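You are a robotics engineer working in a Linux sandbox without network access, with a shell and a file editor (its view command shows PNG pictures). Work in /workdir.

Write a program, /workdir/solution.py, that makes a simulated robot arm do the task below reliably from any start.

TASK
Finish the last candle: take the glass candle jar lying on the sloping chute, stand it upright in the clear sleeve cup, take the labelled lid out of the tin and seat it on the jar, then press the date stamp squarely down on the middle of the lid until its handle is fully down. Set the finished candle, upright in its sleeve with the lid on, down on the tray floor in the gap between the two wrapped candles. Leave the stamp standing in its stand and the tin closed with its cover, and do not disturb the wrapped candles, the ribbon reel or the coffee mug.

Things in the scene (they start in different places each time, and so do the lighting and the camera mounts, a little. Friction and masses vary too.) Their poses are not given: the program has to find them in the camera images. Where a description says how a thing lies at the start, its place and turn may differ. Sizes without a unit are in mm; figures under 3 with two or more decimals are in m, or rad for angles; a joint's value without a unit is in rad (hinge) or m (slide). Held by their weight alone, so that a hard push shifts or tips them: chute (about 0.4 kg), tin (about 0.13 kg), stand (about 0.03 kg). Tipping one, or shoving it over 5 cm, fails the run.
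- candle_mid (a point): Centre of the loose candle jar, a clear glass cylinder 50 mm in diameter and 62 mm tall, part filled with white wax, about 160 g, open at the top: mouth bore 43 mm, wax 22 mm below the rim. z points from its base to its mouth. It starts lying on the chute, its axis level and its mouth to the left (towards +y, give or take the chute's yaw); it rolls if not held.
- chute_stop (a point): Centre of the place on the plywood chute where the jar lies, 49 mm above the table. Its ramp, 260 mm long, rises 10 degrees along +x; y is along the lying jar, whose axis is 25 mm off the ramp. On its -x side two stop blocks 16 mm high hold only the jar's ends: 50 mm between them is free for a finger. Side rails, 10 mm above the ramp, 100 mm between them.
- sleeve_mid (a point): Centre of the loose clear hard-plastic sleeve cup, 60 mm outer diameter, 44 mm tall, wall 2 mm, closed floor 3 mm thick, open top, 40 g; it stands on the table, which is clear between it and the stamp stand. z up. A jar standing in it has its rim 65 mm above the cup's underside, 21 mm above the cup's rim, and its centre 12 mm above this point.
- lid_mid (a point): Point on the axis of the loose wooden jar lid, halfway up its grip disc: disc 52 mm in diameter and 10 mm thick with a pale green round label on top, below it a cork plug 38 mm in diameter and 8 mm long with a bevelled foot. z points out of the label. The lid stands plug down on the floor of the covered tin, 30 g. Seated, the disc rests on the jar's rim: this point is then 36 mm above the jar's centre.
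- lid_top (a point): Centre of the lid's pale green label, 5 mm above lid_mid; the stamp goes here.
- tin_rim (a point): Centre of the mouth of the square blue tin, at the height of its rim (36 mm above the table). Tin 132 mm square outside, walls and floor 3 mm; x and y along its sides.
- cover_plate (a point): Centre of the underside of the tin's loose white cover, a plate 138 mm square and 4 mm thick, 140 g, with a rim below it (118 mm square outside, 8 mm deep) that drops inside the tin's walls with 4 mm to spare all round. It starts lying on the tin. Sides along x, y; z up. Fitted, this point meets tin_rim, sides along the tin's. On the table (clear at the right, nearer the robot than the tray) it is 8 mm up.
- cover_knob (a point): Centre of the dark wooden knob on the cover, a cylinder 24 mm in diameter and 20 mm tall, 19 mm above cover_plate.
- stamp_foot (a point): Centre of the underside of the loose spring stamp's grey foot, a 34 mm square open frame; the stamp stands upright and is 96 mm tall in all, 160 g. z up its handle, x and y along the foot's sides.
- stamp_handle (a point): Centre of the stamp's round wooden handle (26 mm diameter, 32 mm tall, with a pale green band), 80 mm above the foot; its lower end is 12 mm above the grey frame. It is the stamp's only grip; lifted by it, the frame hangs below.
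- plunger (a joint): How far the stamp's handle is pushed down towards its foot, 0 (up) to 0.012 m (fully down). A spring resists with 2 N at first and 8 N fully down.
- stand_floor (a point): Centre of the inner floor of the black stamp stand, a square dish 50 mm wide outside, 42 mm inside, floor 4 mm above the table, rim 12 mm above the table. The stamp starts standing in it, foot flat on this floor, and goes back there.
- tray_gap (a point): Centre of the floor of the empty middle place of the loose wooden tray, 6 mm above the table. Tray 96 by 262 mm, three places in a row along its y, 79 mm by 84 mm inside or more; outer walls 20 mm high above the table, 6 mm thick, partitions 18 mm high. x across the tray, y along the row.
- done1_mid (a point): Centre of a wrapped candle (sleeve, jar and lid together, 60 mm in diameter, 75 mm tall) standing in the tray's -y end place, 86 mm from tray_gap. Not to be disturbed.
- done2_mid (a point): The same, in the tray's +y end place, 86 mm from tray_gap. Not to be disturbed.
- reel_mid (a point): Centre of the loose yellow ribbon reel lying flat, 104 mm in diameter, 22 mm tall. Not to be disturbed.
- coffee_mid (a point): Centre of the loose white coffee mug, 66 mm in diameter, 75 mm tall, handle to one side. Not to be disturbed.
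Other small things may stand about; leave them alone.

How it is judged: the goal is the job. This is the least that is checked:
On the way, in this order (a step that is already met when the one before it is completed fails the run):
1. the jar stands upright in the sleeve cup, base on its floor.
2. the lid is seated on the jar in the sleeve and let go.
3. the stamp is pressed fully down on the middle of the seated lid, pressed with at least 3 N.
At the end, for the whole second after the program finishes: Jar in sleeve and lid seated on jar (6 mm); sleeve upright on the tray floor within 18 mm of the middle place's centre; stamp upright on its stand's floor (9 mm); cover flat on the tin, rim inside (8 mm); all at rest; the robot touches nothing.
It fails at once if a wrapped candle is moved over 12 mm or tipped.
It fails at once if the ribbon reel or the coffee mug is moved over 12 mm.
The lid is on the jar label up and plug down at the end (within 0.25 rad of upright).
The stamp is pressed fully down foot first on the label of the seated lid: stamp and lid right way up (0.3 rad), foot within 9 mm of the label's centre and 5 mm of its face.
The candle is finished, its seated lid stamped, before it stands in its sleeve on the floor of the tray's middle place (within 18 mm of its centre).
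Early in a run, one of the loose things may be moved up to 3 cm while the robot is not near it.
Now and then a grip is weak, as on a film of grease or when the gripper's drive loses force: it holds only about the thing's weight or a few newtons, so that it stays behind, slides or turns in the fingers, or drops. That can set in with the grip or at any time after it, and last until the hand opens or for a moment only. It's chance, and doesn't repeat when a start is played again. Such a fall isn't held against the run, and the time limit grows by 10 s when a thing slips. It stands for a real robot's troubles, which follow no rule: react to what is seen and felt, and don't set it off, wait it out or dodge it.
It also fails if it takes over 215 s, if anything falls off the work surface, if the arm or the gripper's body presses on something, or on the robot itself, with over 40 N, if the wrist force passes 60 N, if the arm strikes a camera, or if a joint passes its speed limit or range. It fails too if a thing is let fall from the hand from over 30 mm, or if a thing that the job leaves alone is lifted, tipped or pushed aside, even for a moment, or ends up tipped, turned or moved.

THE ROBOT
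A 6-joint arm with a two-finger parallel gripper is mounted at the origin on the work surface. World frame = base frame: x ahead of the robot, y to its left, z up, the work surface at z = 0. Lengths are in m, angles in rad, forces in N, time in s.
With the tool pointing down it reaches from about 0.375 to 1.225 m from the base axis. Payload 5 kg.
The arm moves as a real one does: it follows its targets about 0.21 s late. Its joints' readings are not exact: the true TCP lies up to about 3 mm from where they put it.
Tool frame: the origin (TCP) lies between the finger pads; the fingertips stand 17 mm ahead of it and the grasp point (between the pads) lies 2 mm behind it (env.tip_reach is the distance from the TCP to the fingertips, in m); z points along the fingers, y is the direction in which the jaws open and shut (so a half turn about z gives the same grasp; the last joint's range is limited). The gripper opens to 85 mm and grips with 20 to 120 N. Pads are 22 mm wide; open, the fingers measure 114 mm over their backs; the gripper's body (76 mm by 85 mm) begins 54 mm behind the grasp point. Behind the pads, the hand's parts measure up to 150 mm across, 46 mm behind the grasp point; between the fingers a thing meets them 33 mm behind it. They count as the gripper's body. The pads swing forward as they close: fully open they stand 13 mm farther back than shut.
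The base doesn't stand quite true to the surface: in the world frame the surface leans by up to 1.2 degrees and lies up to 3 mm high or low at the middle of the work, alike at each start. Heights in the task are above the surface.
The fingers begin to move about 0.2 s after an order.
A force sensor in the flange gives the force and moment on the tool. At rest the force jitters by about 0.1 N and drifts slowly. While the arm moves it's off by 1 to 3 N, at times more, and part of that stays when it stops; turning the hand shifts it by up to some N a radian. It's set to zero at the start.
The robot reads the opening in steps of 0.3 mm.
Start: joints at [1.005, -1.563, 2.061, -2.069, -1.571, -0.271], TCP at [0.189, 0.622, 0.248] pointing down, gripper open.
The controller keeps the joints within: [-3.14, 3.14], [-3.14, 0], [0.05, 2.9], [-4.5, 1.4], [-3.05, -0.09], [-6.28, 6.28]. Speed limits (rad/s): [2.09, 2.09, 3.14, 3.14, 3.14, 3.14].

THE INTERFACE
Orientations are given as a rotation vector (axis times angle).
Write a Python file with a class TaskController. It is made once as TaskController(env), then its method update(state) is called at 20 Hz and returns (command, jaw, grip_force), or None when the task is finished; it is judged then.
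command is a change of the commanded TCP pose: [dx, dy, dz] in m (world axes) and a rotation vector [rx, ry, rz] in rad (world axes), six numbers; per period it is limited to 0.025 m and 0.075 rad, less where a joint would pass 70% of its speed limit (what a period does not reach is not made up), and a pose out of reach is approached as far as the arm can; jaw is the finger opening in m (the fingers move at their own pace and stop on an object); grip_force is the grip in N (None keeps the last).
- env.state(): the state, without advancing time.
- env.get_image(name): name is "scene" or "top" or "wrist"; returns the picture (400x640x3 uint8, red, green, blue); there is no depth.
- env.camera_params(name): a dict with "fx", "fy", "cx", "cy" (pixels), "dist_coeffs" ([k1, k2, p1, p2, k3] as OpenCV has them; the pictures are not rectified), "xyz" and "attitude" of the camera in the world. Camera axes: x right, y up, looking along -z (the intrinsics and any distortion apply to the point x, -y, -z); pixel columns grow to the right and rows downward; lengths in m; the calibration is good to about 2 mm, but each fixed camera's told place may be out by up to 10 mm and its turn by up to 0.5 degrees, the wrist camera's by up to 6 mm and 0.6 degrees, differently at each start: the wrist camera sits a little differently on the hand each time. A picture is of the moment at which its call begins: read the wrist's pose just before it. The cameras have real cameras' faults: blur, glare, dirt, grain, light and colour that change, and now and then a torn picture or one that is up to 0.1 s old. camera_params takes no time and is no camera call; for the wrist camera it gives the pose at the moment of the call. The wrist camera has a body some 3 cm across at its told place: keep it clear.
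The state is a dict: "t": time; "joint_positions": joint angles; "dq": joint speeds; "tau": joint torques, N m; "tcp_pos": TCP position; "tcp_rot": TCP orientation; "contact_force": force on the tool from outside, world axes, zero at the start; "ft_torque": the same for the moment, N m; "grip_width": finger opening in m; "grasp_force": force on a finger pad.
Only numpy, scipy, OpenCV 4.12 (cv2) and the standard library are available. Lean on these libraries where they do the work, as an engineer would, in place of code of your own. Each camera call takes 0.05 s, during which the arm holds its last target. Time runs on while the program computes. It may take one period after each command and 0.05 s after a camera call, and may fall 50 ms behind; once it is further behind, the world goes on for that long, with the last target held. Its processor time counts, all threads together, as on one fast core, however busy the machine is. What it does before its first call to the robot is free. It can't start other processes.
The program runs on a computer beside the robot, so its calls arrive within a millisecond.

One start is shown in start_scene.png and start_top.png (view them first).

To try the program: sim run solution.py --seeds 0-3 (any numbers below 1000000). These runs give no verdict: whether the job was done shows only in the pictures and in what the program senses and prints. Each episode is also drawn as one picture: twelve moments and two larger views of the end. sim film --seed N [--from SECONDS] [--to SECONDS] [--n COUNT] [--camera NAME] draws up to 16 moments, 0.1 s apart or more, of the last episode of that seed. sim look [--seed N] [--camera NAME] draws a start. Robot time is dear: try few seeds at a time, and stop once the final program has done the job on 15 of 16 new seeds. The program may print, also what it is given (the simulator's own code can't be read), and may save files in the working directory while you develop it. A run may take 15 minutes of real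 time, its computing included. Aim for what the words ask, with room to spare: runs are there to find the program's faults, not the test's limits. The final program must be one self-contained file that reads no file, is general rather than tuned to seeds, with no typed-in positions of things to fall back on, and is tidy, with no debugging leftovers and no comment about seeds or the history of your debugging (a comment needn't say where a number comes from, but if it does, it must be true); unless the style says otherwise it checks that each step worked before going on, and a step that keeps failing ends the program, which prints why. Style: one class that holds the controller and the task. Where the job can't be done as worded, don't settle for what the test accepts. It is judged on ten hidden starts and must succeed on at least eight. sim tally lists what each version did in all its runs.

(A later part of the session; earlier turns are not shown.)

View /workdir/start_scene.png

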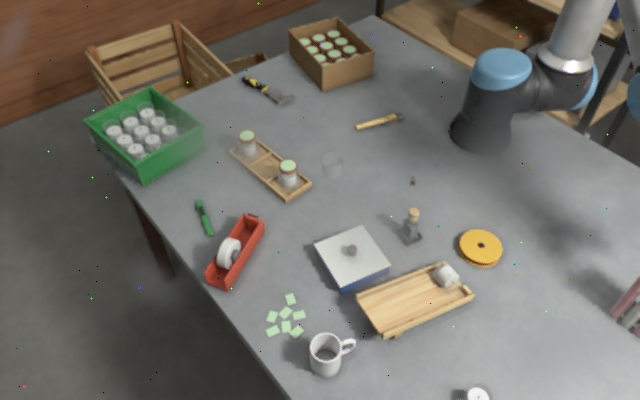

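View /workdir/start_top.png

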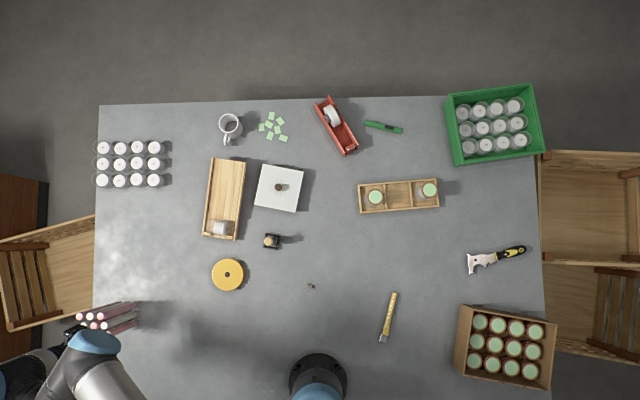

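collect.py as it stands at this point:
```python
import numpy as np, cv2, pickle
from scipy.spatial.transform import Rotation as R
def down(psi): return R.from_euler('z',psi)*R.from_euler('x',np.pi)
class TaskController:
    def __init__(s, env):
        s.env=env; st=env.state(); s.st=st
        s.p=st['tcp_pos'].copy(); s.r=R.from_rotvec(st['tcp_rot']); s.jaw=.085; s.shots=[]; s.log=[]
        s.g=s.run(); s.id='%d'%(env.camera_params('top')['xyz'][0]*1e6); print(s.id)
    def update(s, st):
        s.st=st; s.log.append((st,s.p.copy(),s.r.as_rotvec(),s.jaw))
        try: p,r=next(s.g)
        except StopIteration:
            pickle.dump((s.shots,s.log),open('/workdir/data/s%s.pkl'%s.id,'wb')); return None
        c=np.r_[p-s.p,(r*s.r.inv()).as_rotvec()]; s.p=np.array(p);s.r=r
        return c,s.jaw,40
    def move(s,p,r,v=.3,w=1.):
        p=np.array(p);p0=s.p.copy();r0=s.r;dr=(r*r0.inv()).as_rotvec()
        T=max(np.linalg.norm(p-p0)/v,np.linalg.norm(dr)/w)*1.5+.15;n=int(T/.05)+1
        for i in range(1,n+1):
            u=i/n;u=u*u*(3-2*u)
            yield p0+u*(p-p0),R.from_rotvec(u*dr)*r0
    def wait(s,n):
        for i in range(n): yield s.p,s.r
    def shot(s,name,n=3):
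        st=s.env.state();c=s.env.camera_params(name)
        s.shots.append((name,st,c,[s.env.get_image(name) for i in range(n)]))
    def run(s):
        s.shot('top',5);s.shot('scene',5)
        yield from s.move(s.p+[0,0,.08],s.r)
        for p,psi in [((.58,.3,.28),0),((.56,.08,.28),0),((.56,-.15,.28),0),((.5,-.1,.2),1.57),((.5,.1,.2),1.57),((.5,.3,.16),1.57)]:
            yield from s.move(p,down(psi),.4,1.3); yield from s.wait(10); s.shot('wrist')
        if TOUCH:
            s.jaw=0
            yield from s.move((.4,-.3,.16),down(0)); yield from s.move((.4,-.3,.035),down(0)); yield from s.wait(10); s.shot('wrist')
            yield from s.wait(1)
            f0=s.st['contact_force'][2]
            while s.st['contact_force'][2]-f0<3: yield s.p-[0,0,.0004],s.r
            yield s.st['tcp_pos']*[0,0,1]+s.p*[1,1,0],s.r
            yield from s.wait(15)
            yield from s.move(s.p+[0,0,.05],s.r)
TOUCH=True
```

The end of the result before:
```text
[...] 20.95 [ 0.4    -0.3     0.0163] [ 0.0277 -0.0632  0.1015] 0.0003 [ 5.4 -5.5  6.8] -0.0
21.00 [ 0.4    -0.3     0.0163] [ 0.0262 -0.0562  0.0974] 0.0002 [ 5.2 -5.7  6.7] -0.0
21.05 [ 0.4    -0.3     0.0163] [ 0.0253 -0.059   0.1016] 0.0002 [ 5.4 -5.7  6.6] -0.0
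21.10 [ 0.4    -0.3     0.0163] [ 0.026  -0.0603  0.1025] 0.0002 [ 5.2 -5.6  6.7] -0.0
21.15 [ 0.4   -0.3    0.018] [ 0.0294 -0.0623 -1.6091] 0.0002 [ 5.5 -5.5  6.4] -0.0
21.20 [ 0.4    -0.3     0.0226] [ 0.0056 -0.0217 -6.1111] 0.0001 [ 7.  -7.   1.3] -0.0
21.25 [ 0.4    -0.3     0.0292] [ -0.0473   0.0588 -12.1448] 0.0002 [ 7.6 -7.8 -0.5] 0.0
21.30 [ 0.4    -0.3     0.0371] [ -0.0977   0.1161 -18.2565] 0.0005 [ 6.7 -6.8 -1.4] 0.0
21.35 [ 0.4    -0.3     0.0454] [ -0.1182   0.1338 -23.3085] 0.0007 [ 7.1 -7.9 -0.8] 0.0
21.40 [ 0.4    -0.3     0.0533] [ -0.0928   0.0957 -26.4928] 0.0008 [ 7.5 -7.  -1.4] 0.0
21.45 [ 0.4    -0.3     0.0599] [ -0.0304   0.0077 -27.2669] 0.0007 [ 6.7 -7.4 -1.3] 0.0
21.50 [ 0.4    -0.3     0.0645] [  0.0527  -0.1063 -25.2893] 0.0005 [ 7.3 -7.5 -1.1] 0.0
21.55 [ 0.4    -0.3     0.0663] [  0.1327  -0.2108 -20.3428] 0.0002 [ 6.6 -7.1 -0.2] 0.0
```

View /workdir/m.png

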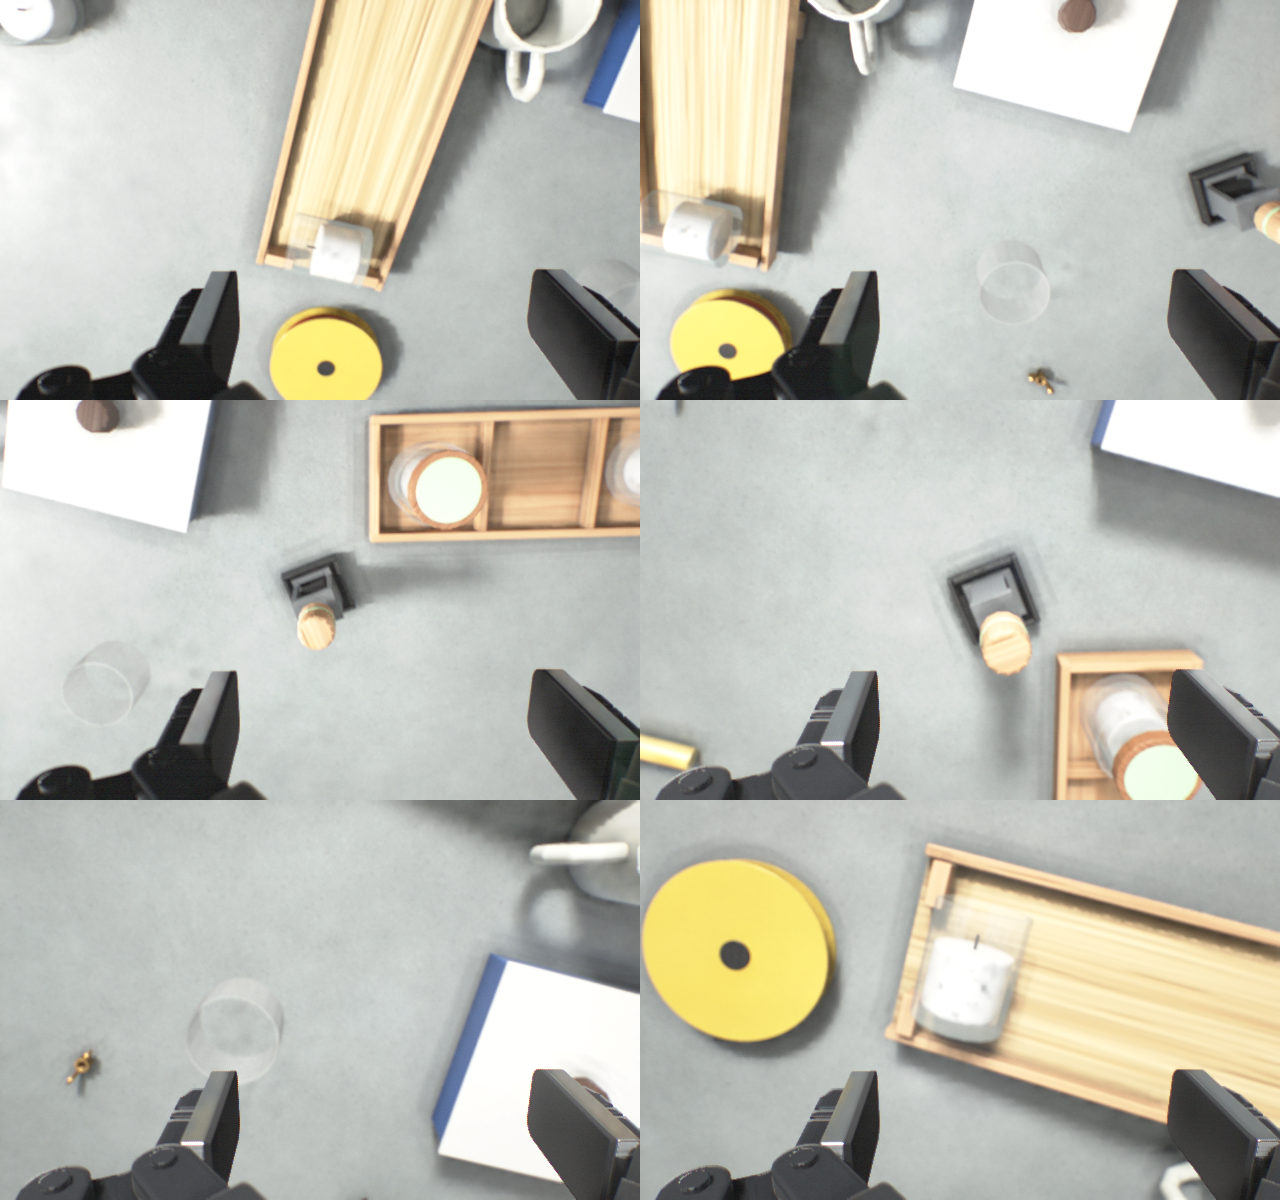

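```bash
cd /workdir; mv data/s440752.pkl data/first.pk; python3 - <<'E'
s=open('collect.py').read()
s=s.replace("[((.58,.3,.28),0),((.56,.08,.28),0),((.56,-.15,.28),0),((.5,-.1,.2),1.57),((.5,.1,.2),1.57),((.5,.3,.16),1.57)]",
"[((.45,.33,.28),1.57),((.6,.22,.33),0),((.62,0,.33),0),((.6,-.22,.33),0),((.55,-.25,.28),-1.57),((.48,-.03,.26),-1.57)]").replace('TOUCH=True','TOUCH=False').replace('s.wait(10); s.shot','s.wait(8); s.shot')
open('collect.py','w').write(s)
E
sim run collect.py --seeds 2,6,9,11,13 | grep -v drawn
cat > show.py <<'E'
import pickle,glob,numpy as np,cv2,sys
fs=sorted(glob.glob('data/s*.pkl'))
for k,f in enumerate(fs):
    sh,log=pickle.load(open(f,'rb'))
    ims=[np.median(s[3],0).astype('u1')[...,::-1] for s in sh[:8]]+[sh[3][3][0][...,::-1]]
    cv2.imwrite('m%d.png'%k,np.vstack([np.hstack(ims[i*3:i*3+3]) for i in range(3)]));print(k,f)
E
python3 show.py
```

```text
seed 2: ran (14.4 s)
  peaks (forces smoothed over 0.04 s; joint_speed as a share of its limit): {'wrist_N': 1.31, 'joint_speed': 0.35}
  printed:
    432918
seed 6: ran (14.4 s)
  peaks (forces smoothed over 0.04 s; joint_speed as a share of its limit): {'wrist_N': 1.32, 'joint_speed': 0.35}
  printed:
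    455568
seed 9: ran (14.4 s)
  peaks (forces smoothed over 0.04 s; joint_speed as a share of its limit): {'wrist_N': 1.31, 'joint_speed': 0.35}
  printed:
    432992
seed 11: ran (14.4 s)
  peaks (forces smoothed over 0.04 s; joint_speed as a share of its limit): {'wrist_N': 1.31, 'joint_speed': 0.35}
  printed:
    424810
seed 13: ran (14.4 s)
  peaks (forces smoothed over 0.04 s; joint_speed as a share of its limit): {'wrist_N': 1.31, 'joint_speed': 0.35}
  printed:
    454284
5 run
0 data/s424810.pkl
1 data/s432918.pkl
2 data/s432992.pkl
3 data/s454284.pkl
4 data/s455568.pkl
```

View /workdir/m0.png

View /workdir/m2.png

View /workdir/m4.png

View /workdir/m1.png

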